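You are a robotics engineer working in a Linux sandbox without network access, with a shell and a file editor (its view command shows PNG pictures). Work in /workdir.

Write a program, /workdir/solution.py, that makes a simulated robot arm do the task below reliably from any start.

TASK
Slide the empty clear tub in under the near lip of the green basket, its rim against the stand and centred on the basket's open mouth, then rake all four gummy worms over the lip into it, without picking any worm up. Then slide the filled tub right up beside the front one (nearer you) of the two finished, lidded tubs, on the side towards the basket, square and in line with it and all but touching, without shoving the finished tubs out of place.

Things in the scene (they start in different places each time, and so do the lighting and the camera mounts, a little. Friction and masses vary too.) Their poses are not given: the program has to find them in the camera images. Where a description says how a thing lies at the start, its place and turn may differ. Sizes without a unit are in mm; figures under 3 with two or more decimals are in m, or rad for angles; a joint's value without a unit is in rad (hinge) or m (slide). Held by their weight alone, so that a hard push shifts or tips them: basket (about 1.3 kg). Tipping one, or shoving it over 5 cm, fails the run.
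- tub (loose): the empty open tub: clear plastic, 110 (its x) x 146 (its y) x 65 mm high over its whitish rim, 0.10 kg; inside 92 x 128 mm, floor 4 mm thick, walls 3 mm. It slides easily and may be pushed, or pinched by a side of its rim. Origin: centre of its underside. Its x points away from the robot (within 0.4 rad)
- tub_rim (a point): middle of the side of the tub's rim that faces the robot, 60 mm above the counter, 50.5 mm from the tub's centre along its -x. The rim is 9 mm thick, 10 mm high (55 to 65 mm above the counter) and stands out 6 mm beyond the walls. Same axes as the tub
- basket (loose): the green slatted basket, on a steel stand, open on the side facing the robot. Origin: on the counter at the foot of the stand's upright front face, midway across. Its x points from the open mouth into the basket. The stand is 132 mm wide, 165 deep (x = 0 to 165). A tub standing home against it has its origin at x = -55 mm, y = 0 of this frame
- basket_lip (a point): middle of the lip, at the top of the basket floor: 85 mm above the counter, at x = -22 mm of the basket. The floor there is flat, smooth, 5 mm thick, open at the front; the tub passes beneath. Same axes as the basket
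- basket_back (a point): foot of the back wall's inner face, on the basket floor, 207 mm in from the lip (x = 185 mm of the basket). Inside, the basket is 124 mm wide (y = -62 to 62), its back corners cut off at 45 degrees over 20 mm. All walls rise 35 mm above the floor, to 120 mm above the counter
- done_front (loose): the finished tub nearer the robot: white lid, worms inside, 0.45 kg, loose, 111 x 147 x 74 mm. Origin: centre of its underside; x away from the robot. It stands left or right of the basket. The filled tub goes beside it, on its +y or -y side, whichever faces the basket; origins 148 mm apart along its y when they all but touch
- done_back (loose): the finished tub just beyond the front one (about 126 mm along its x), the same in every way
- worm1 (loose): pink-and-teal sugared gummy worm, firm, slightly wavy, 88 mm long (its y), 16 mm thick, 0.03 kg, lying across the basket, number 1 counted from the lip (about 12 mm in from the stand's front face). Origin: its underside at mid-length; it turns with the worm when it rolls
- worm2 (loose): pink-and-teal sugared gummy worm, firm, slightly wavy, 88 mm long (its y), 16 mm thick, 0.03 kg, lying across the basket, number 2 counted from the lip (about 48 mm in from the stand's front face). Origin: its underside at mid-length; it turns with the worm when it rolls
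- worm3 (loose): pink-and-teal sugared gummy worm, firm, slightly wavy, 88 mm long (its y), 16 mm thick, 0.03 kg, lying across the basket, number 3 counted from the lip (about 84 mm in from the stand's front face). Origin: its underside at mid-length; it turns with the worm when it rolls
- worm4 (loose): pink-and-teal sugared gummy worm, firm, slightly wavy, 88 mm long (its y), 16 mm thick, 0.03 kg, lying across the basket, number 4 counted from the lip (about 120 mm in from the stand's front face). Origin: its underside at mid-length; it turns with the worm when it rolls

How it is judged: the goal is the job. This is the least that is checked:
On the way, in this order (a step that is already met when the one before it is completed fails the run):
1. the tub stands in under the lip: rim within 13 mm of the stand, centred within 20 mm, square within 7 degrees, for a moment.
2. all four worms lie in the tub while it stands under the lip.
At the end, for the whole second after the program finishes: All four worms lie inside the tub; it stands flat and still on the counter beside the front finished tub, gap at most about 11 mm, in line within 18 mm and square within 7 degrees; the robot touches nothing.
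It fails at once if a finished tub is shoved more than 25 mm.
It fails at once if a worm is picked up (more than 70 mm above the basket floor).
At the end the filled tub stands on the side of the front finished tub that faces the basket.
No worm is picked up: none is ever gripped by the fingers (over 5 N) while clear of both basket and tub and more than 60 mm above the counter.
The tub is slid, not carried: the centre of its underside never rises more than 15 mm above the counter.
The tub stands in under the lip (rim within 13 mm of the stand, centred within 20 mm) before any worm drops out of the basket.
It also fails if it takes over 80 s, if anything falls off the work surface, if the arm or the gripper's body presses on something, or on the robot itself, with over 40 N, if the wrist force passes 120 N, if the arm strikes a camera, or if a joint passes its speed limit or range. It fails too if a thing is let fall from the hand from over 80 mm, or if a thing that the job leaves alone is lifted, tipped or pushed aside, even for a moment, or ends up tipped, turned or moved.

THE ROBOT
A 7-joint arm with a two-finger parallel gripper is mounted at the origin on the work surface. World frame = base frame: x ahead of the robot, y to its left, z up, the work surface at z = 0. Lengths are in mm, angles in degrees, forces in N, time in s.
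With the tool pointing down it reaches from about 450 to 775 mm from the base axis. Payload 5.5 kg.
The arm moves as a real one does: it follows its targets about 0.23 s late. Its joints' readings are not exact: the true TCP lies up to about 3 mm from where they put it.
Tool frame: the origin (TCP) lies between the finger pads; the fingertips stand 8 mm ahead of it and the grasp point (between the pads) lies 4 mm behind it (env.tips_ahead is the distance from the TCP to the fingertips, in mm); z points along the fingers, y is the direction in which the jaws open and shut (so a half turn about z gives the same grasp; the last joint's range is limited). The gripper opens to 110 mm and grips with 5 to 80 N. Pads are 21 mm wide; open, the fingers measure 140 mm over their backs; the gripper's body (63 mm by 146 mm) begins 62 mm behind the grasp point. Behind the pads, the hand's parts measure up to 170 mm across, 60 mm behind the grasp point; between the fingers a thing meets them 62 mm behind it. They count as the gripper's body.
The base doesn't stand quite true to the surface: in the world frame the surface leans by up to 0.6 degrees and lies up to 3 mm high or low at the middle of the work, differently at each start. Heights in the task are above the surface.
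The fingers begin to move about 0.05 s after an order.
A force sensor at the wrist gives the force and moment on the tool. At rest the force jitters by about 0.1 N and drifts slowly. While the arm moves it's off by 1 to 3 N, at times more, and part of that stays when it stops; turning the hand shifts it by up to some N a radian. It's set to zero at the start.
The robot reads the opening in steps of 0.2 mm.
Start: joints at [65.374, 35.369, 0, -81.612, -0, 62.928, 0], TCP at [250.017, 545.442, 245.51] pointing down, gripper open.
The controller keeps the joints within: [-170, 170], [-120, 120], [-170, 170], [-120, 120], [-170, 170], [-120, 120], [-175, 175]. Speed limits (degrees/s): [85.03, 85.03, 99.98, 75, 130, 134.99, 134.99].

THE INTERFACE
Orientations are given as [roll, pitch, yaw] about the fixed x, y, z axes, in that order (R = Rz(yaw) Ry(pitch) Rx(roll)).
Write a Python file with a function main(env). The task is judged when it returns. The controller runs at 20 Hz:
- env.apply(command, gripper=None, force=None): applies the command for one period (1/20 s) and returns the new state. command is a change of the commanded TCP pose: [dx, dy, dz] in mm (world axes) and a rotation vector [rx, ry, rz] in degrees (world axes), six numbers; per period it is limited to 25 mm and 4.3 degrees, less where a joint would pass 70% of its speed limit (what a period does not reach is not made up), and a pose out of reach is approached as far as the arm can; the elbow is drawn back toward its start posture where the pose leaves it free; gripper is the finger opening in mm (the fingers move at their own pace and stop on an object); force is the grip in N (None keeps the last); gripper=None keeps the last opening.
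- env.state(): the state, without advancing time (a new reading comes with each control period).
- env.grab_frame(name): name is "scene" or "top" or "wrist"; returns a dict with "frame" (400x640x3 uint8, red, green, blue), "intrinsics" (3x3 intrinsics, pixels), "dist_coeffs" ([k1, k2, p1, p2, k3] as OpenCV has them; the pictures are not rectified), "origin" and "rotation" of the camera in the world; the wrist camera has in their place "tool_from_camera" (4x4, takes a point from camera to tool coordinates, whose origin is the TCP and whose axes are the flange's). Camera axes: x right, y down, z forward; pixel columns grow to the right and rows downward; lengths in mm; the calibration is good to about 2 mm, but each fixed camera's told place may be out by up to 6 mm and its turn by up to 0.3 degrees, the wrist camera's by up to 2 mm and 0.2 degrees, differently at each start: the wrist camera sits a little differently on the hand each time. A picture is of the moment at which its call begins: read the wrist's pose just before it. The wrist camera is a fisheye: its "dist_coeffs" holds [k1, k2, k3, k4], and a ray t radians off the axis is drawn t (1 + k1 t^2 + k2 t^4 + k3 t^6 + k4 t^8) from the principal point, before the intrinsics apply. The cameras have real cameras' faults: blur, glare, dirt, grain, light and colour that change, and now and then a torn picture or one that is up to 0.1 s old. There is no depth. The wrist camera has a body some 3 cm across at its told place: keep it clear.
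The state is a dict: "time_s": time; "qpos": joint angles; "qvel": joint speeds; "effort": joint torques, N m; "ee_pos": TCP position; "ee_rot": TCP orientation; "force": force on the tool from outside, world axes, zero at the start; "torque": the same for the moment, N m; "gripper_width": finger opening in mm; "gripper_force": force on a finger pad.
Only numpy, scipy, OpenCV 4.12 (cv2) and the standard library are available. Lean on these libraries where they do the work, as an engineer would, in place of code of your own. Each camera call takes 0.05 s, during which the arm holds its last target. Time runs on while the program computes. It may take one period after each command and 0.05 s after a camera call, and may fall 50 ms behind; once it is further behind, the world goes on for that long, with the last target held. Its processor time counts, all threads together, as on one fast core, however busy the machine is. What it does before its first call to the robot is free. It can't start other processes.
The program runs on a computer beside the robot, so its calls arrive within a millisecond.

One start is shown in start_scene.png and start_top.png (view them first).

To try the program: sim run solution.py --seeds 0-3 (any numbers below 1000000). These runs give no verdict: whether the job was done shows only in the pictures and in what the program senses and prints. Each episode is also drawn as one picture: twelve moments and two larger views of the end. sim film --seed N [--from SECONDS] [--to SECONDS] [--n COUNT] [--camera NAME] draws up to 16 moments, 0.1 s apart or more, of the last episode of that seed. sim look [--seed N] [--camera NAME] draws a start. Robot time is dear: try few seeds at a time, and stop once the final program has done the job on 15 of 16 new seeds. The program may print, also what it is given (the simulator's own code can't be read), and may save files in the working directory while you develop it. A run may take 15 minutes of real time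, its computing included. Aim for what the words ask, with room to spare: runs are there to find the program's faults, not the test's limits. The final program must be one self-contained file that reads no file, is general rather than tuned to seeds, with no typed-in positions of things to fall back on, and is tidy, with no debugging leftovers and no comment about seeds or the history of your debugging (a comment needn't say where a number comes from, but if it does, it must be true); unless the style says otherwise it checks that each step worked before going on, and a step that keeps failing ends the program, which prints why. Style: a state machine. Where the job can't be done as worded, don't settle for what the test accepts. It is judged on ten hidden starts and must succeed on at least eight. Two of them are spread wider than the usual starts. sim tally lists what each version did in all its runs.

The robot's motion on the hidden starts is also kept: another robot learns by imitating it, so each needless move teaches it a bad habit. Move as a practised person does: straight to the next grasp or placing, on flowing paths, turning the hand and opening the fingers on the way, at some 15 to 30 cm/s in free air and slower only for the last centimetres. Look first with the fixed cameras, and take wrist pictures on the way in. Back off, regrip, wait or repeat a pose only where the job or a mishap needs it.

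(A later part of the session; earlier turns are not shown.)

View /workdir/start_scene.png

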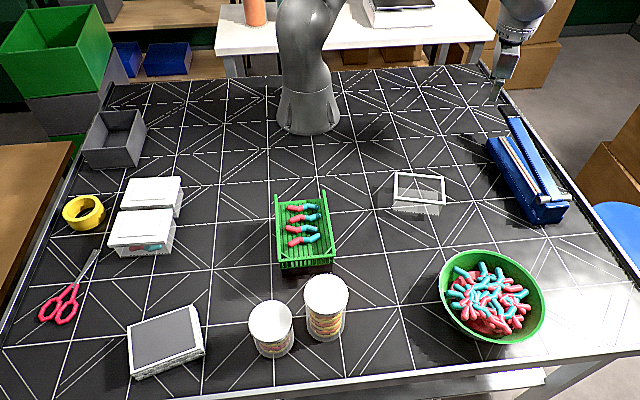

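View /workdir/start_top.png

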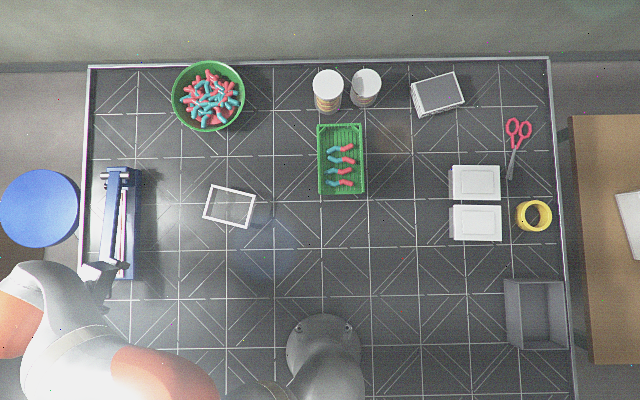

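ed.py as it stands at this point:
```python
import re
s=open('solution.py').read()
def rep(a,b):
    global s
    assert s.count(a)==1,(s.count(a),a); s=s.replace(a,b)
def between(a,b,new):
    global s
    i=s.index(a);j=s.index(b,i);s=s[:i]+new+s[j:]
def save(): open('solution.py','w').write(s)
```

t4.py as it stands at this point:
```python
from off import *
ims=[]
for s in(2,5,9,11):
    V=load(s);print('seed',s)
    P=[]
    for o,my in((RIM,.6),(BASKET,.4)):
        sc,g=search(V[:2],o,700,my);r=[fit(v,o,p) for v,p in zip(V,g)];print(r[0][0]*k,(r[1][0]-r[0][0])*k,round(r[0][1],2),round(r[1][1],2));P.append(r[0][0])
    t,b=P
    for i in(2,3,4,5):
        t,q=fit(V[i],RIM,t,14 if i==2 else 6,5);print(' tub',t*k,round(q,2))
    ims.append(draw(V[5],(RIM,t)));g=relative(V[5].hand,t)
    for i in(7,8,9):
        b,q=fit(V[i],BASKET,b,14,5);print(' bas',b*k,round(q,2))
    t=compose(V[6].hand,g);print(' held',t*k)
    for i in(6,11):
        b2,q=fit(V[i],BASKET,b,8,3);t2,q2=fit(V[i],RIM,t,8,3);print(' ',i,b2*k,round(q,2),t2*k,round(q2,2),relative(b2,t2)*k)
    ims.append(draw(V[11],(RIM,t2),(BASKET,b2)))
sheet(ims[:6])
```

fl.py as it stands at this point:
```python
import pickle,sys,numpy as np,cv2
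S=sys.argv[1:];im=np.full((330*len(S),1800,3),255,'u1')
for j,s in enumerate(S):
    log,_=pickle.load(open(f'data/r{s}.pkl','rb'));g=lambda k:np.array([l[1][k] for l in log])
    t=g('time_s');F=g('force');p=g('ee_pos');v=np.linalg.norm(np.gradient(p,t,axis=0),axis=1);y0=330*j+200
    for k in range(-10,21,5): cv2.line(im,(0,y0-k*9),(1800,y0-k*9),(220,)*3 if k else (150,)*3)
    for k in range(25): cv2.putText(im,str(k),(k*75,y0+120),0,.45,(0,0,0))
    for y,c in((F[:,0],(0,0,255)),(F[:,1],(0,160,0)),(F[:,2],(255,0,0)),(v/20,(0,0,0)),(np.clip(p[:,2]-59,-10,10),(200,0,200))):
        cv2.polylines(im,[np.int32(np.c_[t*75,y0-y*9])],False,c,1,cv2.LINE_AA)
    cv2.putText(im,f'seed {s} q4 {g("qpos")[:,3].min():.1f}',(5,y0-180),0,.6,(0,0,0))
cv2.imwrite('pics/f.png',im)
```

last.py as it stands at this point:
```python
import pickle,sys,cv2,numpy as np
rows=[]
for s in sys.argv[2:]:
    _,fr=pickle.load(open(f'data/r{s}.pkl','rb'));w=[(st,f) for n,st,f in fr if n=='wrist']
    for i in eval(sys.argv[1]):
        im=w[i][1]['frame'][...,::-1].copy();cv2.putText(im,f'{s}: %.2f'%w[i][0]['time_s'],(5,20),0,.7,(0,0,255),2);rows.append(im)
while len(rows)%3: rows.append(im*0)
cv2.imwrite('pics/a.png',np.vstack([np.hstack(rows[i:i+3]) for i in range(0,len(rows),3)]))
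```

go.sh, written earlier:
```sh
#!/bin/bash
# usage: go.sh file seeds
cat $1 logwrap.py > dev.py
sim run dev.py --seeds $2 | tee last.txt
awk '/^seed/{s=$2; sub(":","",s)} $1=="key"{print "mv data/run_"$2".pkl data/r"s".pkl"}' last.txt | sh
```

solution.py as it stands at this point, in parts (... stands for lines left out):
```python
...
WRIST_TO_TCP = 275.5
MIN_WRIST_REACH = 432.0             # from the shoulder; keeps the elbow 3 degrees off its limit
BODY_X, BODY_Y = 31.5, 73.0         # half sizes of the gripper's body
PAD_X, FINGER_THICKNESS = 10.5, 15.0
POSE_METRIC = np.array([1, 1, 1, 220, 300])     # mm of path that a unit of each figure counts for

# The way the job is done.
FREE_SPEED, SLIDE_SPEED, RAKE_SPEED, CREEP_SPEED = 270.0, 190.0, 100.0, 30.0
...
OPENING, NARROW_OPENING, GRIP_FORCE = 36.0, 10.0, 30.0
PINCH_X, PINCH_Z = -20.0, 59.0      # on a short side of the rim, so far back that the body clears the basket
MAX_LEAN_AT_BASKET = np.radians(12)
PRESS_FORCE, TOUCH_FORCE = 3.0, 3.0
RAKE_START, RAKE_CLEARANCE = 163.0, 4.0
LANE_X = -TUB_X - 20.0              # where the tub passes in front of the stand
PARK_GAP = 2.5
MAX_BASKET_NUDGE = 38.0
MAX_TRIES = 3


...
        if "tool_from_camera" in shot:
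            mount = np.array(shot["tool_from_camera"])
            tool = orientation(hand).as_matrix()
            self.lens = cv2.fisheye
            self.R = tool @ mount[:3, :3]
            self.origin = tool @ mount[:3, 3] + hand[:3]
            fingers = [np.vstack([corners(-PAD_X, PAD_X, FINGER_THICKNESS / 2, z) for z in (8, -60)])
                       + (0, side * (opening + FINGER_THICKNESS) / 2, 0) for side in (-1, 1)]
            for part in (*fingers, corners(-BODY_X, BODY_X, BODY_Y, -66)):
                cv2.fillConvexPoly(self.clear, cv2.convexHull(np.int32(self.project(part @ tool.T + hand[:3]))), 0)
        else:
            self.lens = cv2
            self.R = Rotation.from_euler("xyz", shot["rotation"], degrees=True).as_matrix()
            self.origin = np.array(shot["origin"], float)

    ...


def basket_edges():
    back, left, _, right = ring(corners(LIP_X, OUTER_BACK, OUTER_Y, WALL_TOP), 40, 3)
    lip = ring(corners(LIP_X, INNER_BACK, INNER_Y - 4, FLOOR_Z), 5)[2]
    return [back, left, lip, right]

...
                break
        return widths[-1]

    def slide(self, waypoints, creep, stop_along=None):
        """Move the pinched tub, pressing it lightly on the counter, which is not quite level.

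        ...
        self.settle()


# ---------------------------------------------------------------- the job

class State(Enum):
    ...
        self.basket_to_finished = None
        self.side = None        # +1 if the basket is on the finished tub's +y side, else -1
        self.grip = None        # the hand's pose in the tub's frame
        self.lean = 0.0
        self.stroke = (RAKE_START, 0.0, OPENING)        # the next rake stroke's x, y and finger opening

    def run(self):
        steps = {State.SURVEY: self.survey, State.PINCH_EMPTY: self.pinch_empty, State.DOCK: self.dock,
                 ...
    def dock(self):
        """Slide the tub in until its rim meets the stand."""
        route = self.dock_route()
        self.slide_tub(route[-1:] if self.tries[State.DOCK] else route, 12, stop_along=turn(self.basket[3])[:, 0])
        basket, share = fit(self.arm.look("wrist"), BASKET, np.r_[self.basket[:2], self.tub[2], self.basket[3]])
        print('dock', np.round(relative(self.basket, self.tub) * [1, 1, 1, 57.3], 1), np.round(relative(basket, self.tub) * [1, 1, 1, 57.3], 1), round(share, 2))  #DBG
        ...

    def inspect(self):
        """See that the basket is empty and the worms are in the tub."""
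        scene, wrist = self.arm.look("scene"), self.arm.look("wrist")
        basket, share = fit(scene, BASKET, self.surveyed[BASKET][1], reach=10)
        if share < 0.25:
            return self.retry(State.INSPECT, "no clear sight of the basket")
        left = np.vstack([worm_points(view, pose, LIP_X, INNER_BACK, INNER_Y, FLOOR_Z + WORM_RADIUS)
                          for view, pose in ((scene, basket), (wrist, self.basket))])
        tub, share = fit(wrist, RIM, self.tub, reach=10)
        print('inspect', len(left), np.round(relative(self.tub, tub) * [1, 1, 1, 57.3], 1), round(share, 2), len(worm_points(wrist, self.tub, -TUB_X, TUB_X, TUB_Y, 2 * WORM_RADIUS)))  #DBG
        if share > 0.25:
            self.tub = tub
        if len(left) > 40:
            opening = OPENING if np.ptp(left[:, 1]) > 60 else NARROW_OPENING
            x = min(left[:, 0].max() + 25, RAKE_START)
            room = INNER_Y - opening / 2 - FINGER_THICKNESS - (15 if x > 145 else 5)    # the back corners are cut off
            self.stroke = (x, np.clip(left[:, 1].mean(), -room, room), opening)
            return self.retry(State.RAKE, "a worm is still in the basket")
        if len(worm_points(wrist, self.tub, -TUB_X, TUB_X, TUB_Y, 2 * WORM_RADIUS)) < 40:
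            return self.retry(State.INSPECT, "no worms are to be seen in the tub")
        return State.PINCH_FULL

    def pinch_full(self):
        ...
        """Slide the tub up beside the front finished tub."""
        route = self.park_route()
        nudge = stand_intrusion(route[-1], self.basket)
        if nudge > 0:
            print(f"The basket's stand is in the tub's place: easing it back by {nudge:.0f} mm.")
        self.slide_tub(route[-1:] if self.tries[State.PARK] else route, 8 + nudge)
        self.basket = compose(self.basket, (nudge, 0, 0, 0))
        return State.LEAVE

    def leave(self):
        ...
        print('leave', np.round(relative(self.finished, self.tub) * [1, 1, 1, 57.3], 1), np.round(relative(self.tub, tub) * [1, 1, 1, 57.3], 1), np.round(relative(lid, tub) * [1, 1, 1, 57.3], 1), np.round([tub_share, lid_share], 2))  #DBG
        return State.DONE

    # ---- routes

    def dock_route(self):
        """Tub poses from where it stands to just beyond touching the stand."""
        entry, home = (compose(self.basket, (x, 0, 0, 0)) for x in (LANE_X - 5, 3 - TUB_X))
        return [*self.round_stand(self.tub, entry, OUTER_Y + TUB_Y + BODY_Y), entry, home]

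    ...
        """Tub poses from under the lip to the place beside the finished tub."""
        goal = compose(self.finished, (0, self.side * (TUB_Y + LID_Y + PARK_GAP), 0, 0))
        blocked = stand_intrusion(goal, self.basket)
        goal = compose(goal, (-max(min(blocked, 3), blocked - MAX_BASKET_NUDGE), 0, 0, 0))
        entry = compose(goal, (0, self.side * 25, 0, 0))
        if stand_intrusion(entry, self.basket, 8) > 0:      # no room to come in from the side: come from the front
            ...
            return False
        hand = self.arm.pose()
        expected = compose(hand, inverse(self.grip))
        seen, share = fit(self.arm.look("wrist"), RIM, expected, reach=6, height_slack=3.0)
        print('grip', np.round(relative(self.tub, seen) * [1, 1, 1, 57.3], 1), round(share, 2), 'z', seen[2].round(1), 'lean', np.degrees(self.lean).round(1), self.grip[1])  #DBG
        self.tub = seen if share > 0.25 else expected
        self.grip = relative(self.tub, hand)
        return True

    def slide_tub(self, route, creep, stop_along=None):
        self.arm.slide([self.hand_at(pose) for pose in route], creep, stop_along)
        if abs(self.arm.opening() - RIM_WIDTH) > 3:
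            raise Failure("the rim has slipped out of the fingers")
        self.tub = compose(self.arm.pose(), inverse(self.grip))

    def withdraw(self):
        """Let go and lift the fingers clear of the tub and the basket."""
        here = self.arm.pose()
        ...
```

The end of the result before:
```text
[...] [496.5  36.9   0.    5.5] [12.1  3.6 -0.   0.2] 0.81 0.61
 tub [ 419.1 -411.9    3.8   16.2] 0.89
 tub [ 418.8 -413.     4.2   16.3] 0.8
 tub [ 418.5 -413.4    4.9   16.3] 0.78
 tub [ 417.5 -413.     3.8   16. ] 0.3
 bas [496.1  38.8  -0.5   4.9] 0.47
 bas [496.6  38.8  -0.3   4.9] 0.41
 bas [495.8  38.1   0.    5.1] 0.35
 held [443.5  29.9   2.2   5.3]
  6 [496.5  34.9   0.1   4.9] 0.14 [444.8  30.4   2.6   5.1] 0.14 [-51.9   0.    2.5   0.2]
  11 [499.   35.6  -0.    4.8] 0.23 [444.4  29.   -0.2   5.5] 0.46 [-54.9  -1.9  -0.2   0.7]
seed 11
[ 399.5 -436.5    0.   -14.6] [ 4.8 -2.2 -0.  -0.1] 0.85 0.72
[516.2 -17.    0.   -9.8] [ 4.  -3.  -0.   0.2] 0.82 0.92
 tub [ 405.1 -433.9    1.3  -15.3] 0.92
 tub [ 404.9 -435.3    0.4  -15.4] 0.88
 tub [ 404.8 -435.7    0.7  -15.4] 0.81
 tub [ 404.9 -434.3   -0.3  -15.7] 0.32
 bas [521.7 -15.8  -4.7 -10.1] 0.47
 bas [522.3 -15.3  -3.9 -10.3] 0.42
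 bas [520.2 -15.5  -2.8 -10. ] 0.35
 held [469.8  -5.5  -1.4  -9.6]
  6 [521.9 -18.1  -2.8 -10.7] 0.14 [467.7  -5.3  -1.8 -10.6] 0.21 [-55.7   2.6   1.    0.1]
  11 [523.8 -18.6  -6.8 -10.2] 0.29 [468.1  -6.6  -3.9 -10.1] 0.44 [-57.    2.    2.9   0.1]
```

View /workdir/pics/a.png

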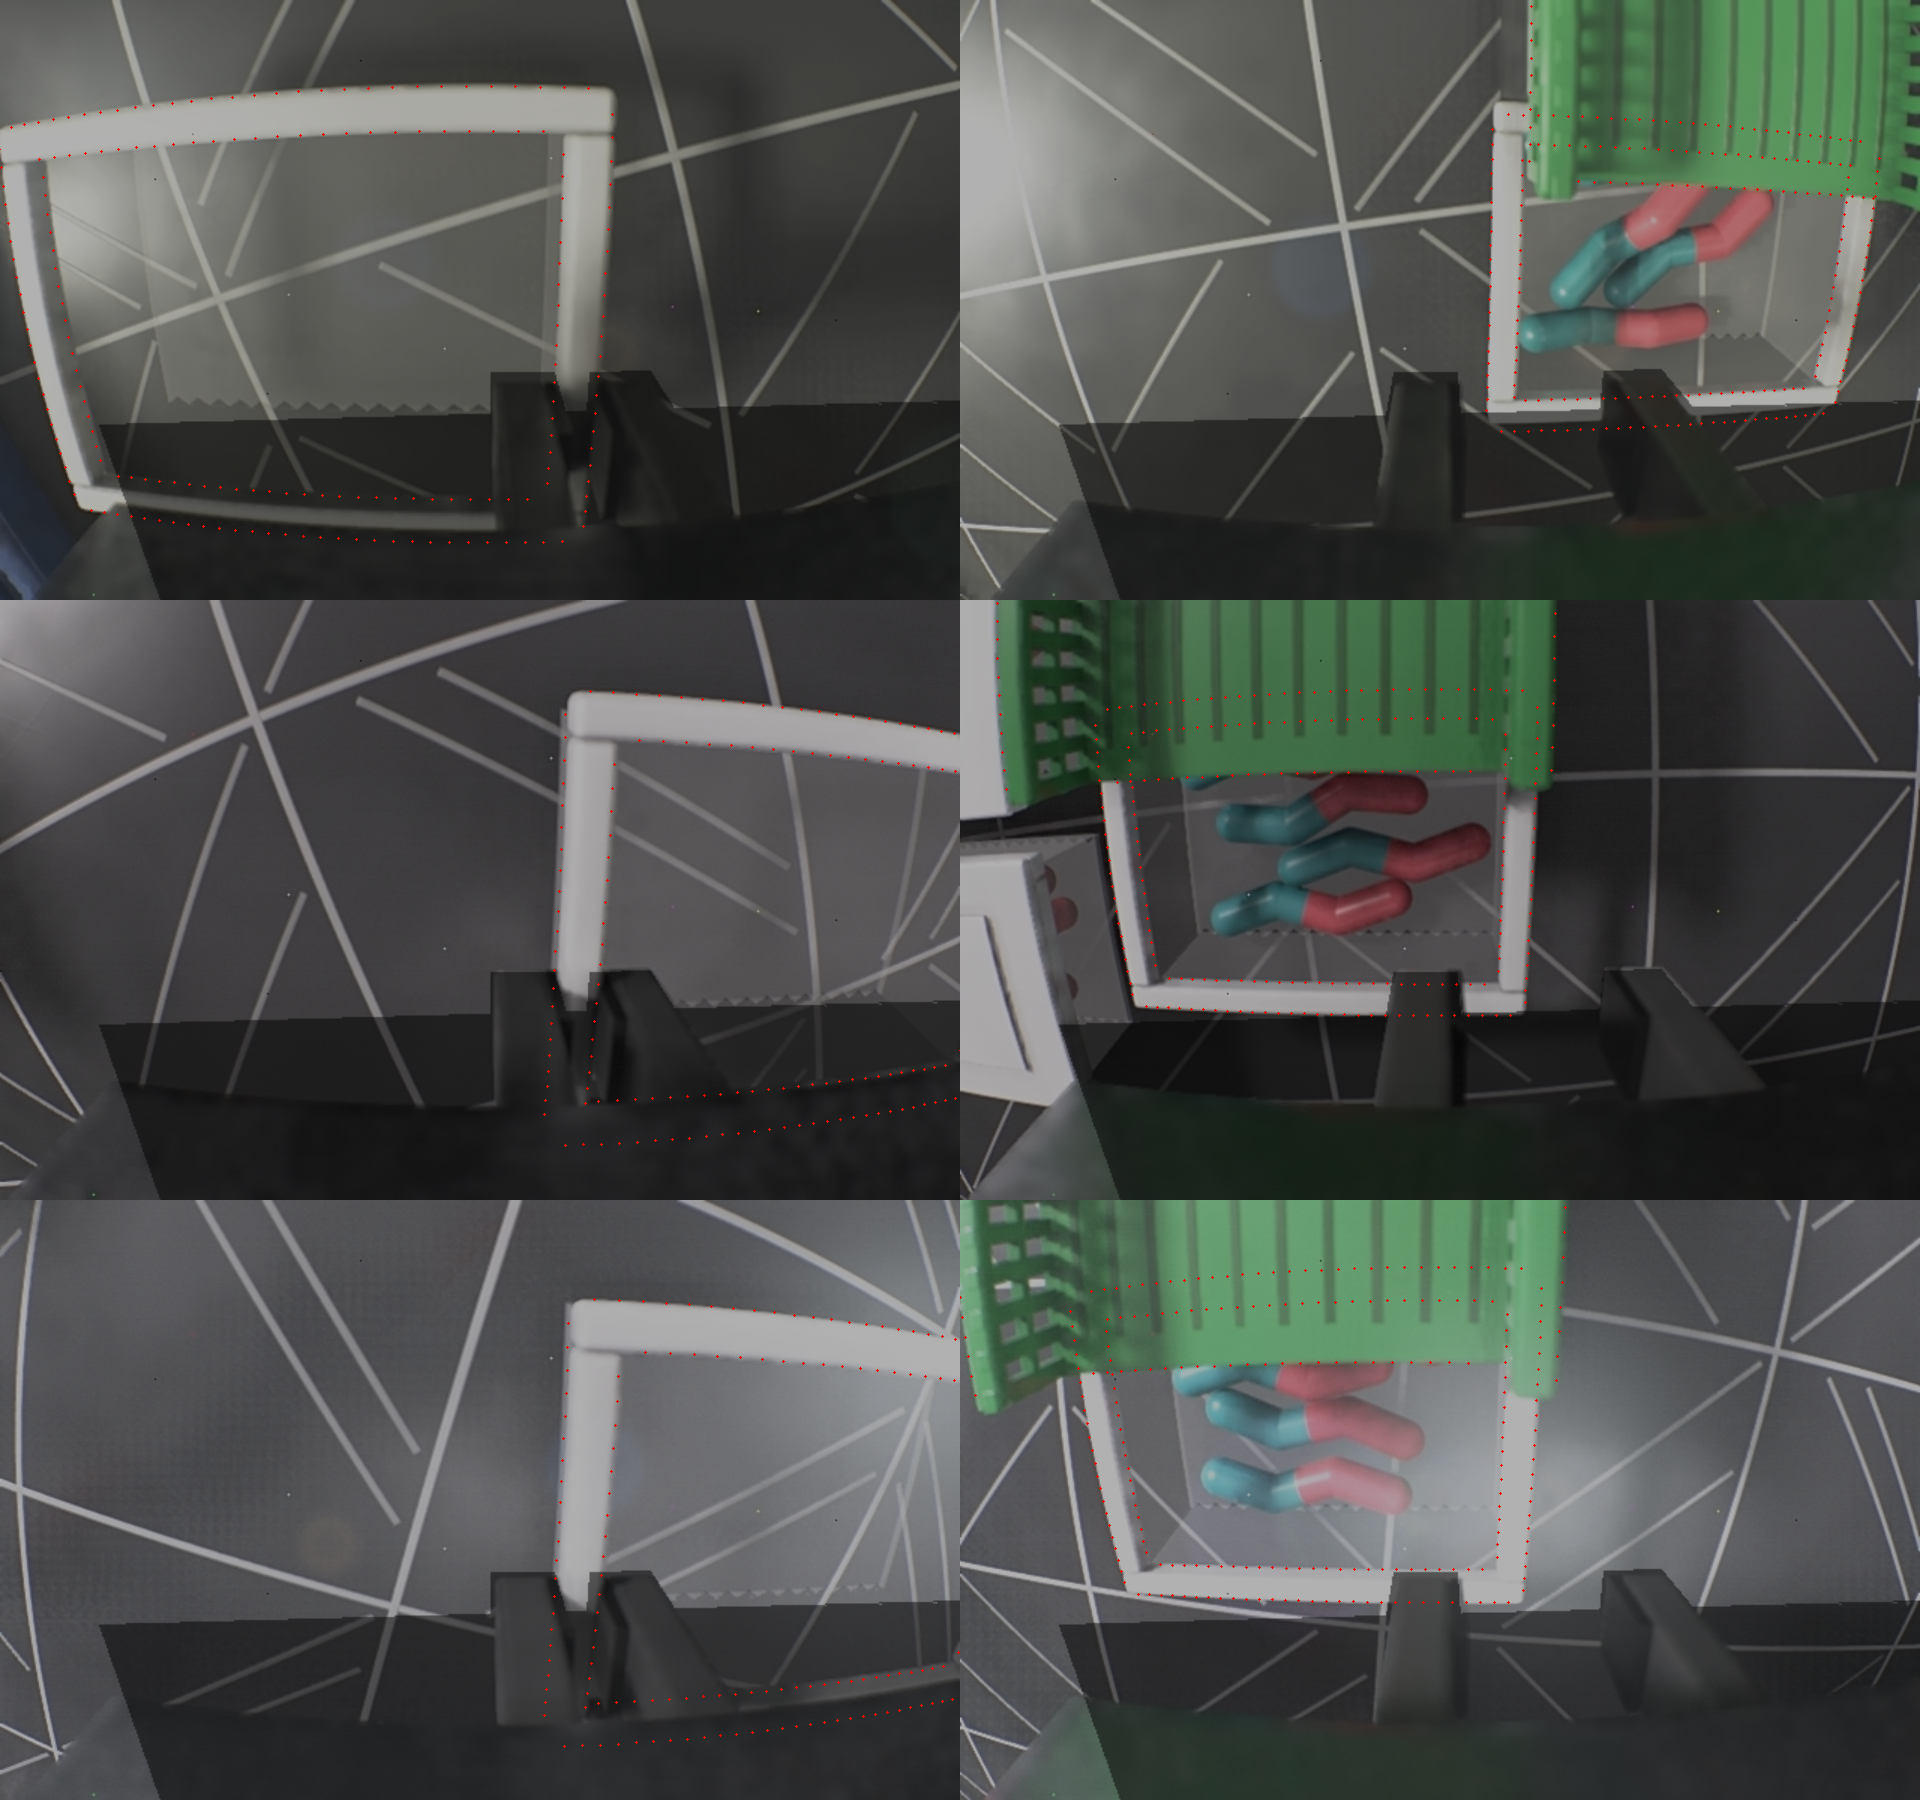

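```bash
cd /workdir; cat > e3.py <<'E'
from ed import *
between("            fingers = [np.vstack","        else:\n            self.lens = cv2\n",'''            self.clear[GRIPPER_BODY_ROW:] = 0
            finger = np.vstack([corners(-PAD_X, PAD_X, FINGER_THICKNESS / 2, z) for z in (8, -60)])
            for side in (-1, 1):
                points = (finger + (0, side * (opening + FINGER_THICKNESS) / 2, 0)) @ tool.T + hand[:3]
                cv2.fillConvexPoly(self.clear, cv2.convexHull(np.int32(self.project(points))), 0)
''')
rep("PAD_X, FINGER_THICKNESS = 10.5, 15.0\n","PAD_X, FINGER_THICKNESS = 10.5, 15.0\nGRIPPER_BODY_ROW = 338              # the body fills the wrist picture below this row\n")
between("    back, left, _, right","    lip = ring",'''    walls = corners(LIP_X, OUTER_BACK, OUTER_Y, WALL_TOP)
    back = ring(walls, 5)[0]
    _, left, _, right = ring(walls, 40, 4)
''')
between("    def slide(self","# ---------------------------------------------------------------- the job",'''    def slide(self, waypoints, creep):
        """Move the pinched tub, pressing it lightly on the counter, which is not quite level."""
        start = last = self.target
        path = self.path([np.r_[point[:2], start[2], point[3:]] for point in waypoints], SLIDE_SPEED, creep=creep)
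        rise = 0.0
        for hand in [*path, *[path[-1]] * 4]:
            excess = min(self.force()[2] - PRESS_FORCE, 30)
            gain = 0.005 + 0.0008 * np.linalg.norm((hand - last)[:2])
            bound = 1.0 + 0.013 * np.linalg.norm((hand - start)[:2])
            rise = np.clip(rise + gain * excess, -bound, bound)
            self.step(hand + (0, 0, rise + 0.02 * excess, 0, 0))
            last = hand
            if np.linalg.norm(self.force()[:2]) > JAM_FORCE:
                self.step(self.pose())
                raise Failure("the tub has run into something")
        self.settle()


''')
rep("PRESS_FORCE, TOUCH_FORCE = 3.0, 3.0","PRESS_FORCE, TOUCH_FORCE, JAM_FORCE = 5.0, 3.0, 35.0")
rep("12, stop_along=turn(self.basket[3])[:, 0])","8)")
rep("3 - TUB_X))","1.5 - TUB_X))")
rep("def slide_tub(self, route, creep, stop_along=None)","def slide_tub(self, route, creep)")
rep("creep, stop_along)","creep)")
between('        scene, wrist = self.arm.look("scene")',"        if len(left) > 40",'''        scene, wrist = self.arm.look("scene"), self.arm.look("wrist")
        basket, share = fit(scene, BASKET, self.surveyed[BASKET][1], reach=10)
        mouth, mouth_share = fit(wrist, BASKET, self.basket, reach=10)
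        if share < 0.25 and mouth_share < 0.1:
            return self.retry(State.INSPECT, "no clear sight of the basket")
        # Worms down in the tub show just beyond the lip, so a strip along it is left out.
        left = np.vstack([worm_points(scene, basket, LIP_X + 4, INNER_BACK, INNER_Y, FLOOR_Z),
                          worm_points(wrist, mouth, LIP_X + 2, INNER_BACK, INNER_Y, FLOOR_Z)])
        tub, share = fit(wrist, RIM, self.tub, reach=10, height_slack=2.0)
        print('inspect', len(left), np.round(relative(self.tub, tub) * [1, 1, 1, 57.3], 1), round(share, 2), 'docked', np.round(relative(mouth, tub) * [1, 1, 1, 57.3], 1))  #DBG
        if share > 0.25:
            self.tub = tub
''')
rep("if len(left) > 40","if len(left) > WORM_SIGN")
rep("MAX_TRIES = 3","WORM_SIGN = 40                      # so many worm-coloured points mean a worm\nMAX_TRIES = 3")
between("        if len(worm_points(wrist, self.tub","        return State.PINCH_FULL",'''        fault = self.contents_fault(wrist)
        if fault:
            return self.retry(State.INSPECT, fault)
''')
rep("    def withdraw(self):",'''    def contents_fault(self, view):
        """What is wrong with the worms in and around the tub, if anything."""
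        points = worm_points(view, self.tub, -TUB_X - 80, TUB_X, TUB_Y + 10, 2 * WORM_RADIUS)
        spilt = np.count_nonzero(points[:, 0] < -TUB_X - 25)
        print('contents', len(points), spilt)  #DBG
        if spilt > 2 * WORM_SIGN:
            return "a worm has missed the tub"
        if len(points) < WORM_SIGN:
            return "no worms are to be seen in the tub"
        return None

    def withdraw(self):''')
between("        return State.LEAVE","    # ---- routes",'''
        gap = self.measure_gap()
        if gap > 5.5:
            planned = self.side * relative(self.finished, self.tub)[1] - TUB_Y - LID_Y
            self.finished = compose(self.finished, (0, 0.8 * self.side * (planned - gap), 0, 0))
            return self.retry(State.PARK, f"the tub is still {gap:.0f} mm from the finished one")
        return State.LEAVE

    def leave(self):
        """Let go, and check from above that the tub stands in line and square."""
        self.withdraw()
        view = self.arm.look("wrist")
        tub, share = fit(view, RIM, self.tub, height_slack=2.0)
        if share < 0.25:
            return self.retry(State.LEAVE, "no clear sight of the parked tub")
        self.tub = tub
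        lid, share = fit(view, LID, np.r_[self.finished[:2], tub[2], self.finished[3]], reach=14)
        print('leave', np.round(relative(self.finished, tub) * [1, 1, 1, 57.3], 1), np.round(relative(lid, tub) * [1, 1, 1, 57.3], 1), round(share, 2))  #DBG
        if share > 0.2:         # the tub hides the lid's near side, so its y is not taken from this picture
            self.finished = compose(self.finished, relative(self.finished, lid) * (1, 0, 0, 1))
        x, _, _, yaw = relative(self.finished, tub)
        if abs(x) > 10 or abs(yaw) > np.radians(4):
            if stand_intrusion(compose(tub, (-x, 0, 0, 0)), self.basket) > 5 + MAX_BASKET_NUDGE - self.nudged:
                raise Failure(f"the basket's stand keeps the tub {abs(x):.0f} mm out of line")
            self.choose_grip(self.side, self.park_route()[-1:])
            self.retry(State.PARK, f"the tub is {abs(x):.0f} mm out of line and {abs(np.degrees(yaw)):.0f} degrees askew")
            return State.PINCH_FULL
        return State.DONE

''')
rep("        self.basket = compose(self.basket, (nudge, 0, 0, 0))\n","        self.basket[:3] += nudge * turn(self.tub[3])[:, 0]\n        self.nudged += nudge\n")
rep("blocked - MAX_BASKET_NUDGE)","blocked + self.nudged - MAX_BASKET_NUDGE)")
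rep("        if nudge > 0:","        if nudge > 1:")
rep("        self.lean = 0.0\n","        self.lean = 0.0\n        self.nudged = 0.0       # how far the basket has been eased back to make room\n")
rep("    def contents_fault",'''    def measure_gap(self):
        """The gap to the finished tub as the scene camera, which looks along it, sees it; as reckoned if it cannot."""
        offset = relative(self.finished, self.tub) * (1, 1, 0, 1)
        lid = np.append(self.surveyed[LID][1][:3], self.finished[3])
        tub, share = fit(self.arm.look("scene"), RIM, compose(lid, offset))
        print('gap', round(self.side * offset[1] - TUB_Y - LID_Y, 1), round(self.side * relative(lid, tub)[1] - TUB_Y - LID_Y, 1), round(share, 2))  #DBG
        if share > 0.45:
            offset = relative(lid, tub)
        return self.side * offset[1] - TUB_Y - LID_Y

    def contents_fault''')
rep("reach=6, height_slack=3.0)","reach=6, height_slack=1.0)")
rep("seen if share > 0.25 else expected","seen if share > 0.2 else expected")
save()
E
python3 e3.py && python3 t4.py | grep -v " tub"
cat > truth.py <<'E'
np.set_printoptions(suppress=True)
def main(env):
    j=Job(env); j.run(); a=j.arm
    h=np.append(compose(j.tub,(-30,-j.side*74-22,230,0)),0)
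    for p in a.path([h],250): a.step(p,110)
    a.settle(); v=a.look('wrist')
    t,q=fit(v,RIM,j.tub,10,3); l,q2=fit(v,LID,np.r_[j.finished[:2],t[2],j.finished[3]],10)
    r=relative(l,t); print('TRUTH line %.1f gap %.1f yaw %.1f'%(r[0],abs(r[1])-146.5,r[3]*57.3),round(q,2),round(q2,2))
    v=a.look('scene'); b0=j.surveyed[BASKET][1]; b=fit(v,BASKET,search([v],BASKET,700,.6)[1][0])[0]
    print('TRUTH basket moved',np.round(relative(b0,b)*[1,1,1,57.3],1))
E
cat solution.py truth.py > exp2.py; ./go.sh exp2.py 2,5,6,15 | grep -v -E "sight|^    (tub|basket|fin)"; python3 fl.py 2 5 6 15; python3 last.py -4,-2,-1 2 5 6 15
```

View /workdir/pics/a.png

View /workdir/pics/f.png

```text
seed 2
[489.3 427.7   0.  -17.7] [-13.4   3.3  -0.   -0. ] 0.91 0.7
[526.6  20.4   0.   -8.4] [-9.5  3.5 -0.   0.1] 0.98 0.83
 bas [519.   20.5  -0.5  -8.4] 0.48
 bas [519.1  20.7  -0.2  -8.3] 0.41
 bas [518.9  20.7   0.1  -8.3] 0.38
 held [466.8  27.6   0.7  -8.4]
  6 [521.4  18.3   0.2  -8.7] 0.21 [467.8  27.3   0.2  -8.2] 0.31 [-54.4   0.8   0.    0.5]
  11 [519.8  19.4   0.1  -8.1] 0.24 [464.7  28.4  -1.1  -8.2] 0.55 [-55.9   1.1  -1.2  -0. ]
seed 5
[ 387.8 -290.6   -0.   -18.6] [ 4.2 -5.4  0.   0.7] 0.89 0.93
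[522.2 135.3  -0.   -4.7] [-0.9 -2.4  0.   0.6] 0.98 0.86
 bas [527.4 138.8  -0.6  -5. ] 0.57
 bas [527.5 138.5  -0.5  -4.8] 0.5
 bas [528.2 138.2   0.1  -4.8] 0.44
 held [473.5 137.9  -1.8  -4.4]
  6 [527.5 135.6   0.2  -4.8] 0.14 [471.9 137.5  -2.9  -3.9] 0.21 [-55.6  -2.8  -3.2   0.9]
  11 [529.9 134.8   0.4  -4.8] 0.3 [475.5 137.8  -0.4  -4.6] 0.52 [-54.5  -1.5  -0.8   0.2]
seed 9
[ 422.5 -410.6    0.    16.4] [-7.2  1.9 -0.   0.2] 0.91 0.94
[496.5  36.9   0.    5.5] [10.   2.8 -0.   0.1] 0.81 0.78
 bas [496.   38.7  -0.5   5. ] 0.56
 bas [496.3  38.4  -0.3   5.1] 0.47
 bas [497.7  38.7  -0.1   4.9] 0.42
 held [443.3  29.5   0.4   5.5]
  6 [496.4  35.9   0.1   4.8] 0.14 [445.2  30.3   2.    5. ] 0.17 [-51.4  -1.4   1.9   0.2]
  11 [499.   35.8  -0.    4.8] 0.23 [444.3  29.   -0.2   5.2] 0.48 [-55.   -2.2  -0.2   0.4]
seed 11
[ 399.5 -436.5    0.   -14.6] [ 4.8 -2.2 -0.  -0.1] 0.85 0.72
[516.2 -17.    0.   -9.8] [ 2.4 -2.7 -0.   0.2] 0.82 0.82
 bas [521.9 -14.5  -3.9 -10.5] 0.55
 bas [522.2 -14.4  -2.9 -10.4] 0.48
 bas [522.8 -14.8  -2.3 -10.3] 0.42
 held [469.8  -5.    2.3  -9.6]
  6 [522.2 -17.   -2.2 -10.8] 0.14 [468.3  -5.2   1.2  -9.8] 0.22 [-55.2   1.5   3.4   1. ]
  11 [523.9 -18.7  -6.7 -10.3] 0.29 [470.3  -7.   -4.2 -10. ] 0.49 [-54.8   2.    2.5   0.3]
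seed 2: stopped at 10.52 s: the program stopped with an error, or used up its computing time (10.52 s, 0.47 s of it while the program computed)
  peaks (forces smoothed over 0.04 s; joint_speed as a share of its limit): {'wrist_N': 9.06, 'joint_speed': 0.5}
  printed:
    Traceback (most recent call last):
      File "/workdir/dev.py", line 729, in main
        try: _main(L)
             ~~~~~^^^
      File "/workdir/dev.py", line 709, in main
        j=Job(env); j.run(); a=j.arm
                    ~~~~~^^
      File "/workdir/dev.py", line 420, in run
        state = steps[state]()
      File "/workdir/dev.py", line 503, in rake
        touch(self)  #DBG
        ^^^^^
    NameError: name 'touch' is not defined
    0.00 SURVEY
    0.57 PINCH_EMPTY
    grip [ 1.3  1.8  2.3 -0.2] 0.51 z 8.0 lean 3.0 -68.5
    3.92 DOCK
    dock [-54.1   0.1  -2.8  -0. ] [-55.8   0.8  -0.    0.4] 0.21
    7.33 RAKE
    key 81939
seed 5: stopped at 12.29 s: the program stopped with an error, or used up its computing time (12.29 s, 0.49 s of it while the program computed)
  peaks (forces smoothed over 0.04 s; joint_speed as a share of its limit): {'wrist_N': 14.2, 'joint_speed': 0.44}
  printed:
    Traceback (most recent call last):
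      File "/workdir/dev.py", line 729, in main
        try: _main(L)
             ~~~~~^^^
      File "/workdir/dev.py", line 709, in main
        j=Job(env); j.run(); a=j.arm
                    ~~~~~^^
      File "/workdir/dev.py", line 420, in run
        state = steps[state]()
      File "/workdir/dev.py", line 503, in rake
        touch(self)  #DBG
        ^^^^^
    NameError: name 'touch' is not defined
    0.00 SURVEY
    0.59 PINCH_EMPTY
    grip [ 0.1  1.   0.5 -0.4] 0.32 z -1.8 lean 4.7 68.5
    5.59 DOCK
    dock [-54.1  -0.1   3.8  -0. ] [-54.4  -1.5   0.   -0.1] 0.13
    9.14 RAKE
    key 82868
seed 6: stopped at 11.27 s: the program stopped with an error, or used up its computing time (11.27 s, 0.42 s of it while the program computed)
  peaks (forces smoothed over 0.04 s; joint_speed as a share of its limit): {'wrist_N': 10.74, 'joint_speed': 0.53}
  printed:
    Traceback (most recent call last):
      File "/workdir/dev.py", line 729, in main
        try: _main(L)
             ~~~~~^^^
      File "/workdir/dev.py", line 709, in main
        j=Job(env); j.run(); a=j.arm
                    ~~~~~^^
      File "/workdir/dev.py", line 420, in run
        state = steps[state]()
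      File "/workdir/dev.py", line 503, in rake
        touch(self)  #DBG
        ^^^^^
    NameError: name 'touch' is not defined
    0.00 SURVEY
    0.53 PINCH_EMPTY
    grip [ 0.2  0.7 -0.5  0.2] 0.36 z 4.8 lean 1.3 68.5
    5.42 DOCK
    dock [-54.   -0.   -0.1  -0. ] [-54.3   2.7  -0.    0.4] 0.13
    8.18 RAKE
    key 18565
seed 15: stopped at 11.31 s: the program stopped with an error, or used up its computing time (11.31 s, 0.46 s of it while the program computed)
  peaks (forces smoothed over 0.04 s; joint_speed as a share of its limit): {'wrist_N': 14.0, 'joint_speed': 0.35}
  printed:
    Traceback (most recent call last):
      File "/workdir/dev.py", line 729, in main
        try: _main(L)
             ~~~~~^^^
      File "/workdir/dev.py", line 709, in main
        j=Job(env); j.run(); a=j.arm
                    ~~~~~^^
      File "/workdir/dev.py", line 420, in run
        state = steps[state]()
      File "/workdir/dev.py", line 503, in rake
        touch(self)  #DBG
        ^^^^^
    NameError: name 'touch' is not defined
    0.00 SURVEY
    0.56 PINCH_EMPTY
    grip [ 0.9  3.   0.4 -0.2] 0.3 z -1.6 lean 11.4 68.5
    5.41 DOCK
    dock [-54.   -0.1   2.    0. ] [-54.8   1.3  -0.    0.5] 0.12
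    8.11 RAKE
    key 77894
seed 2 drawn, picture: /workdir/pics/film_26_2.png
seed 5 drawn, picture: /workdir/pics/film_26_5.png
seed 6 drawn, picture: /workdir/pics/film_26_6.png
seed 15 drawn, picture: /workdir/pics/film_26_15.png
4 run
```

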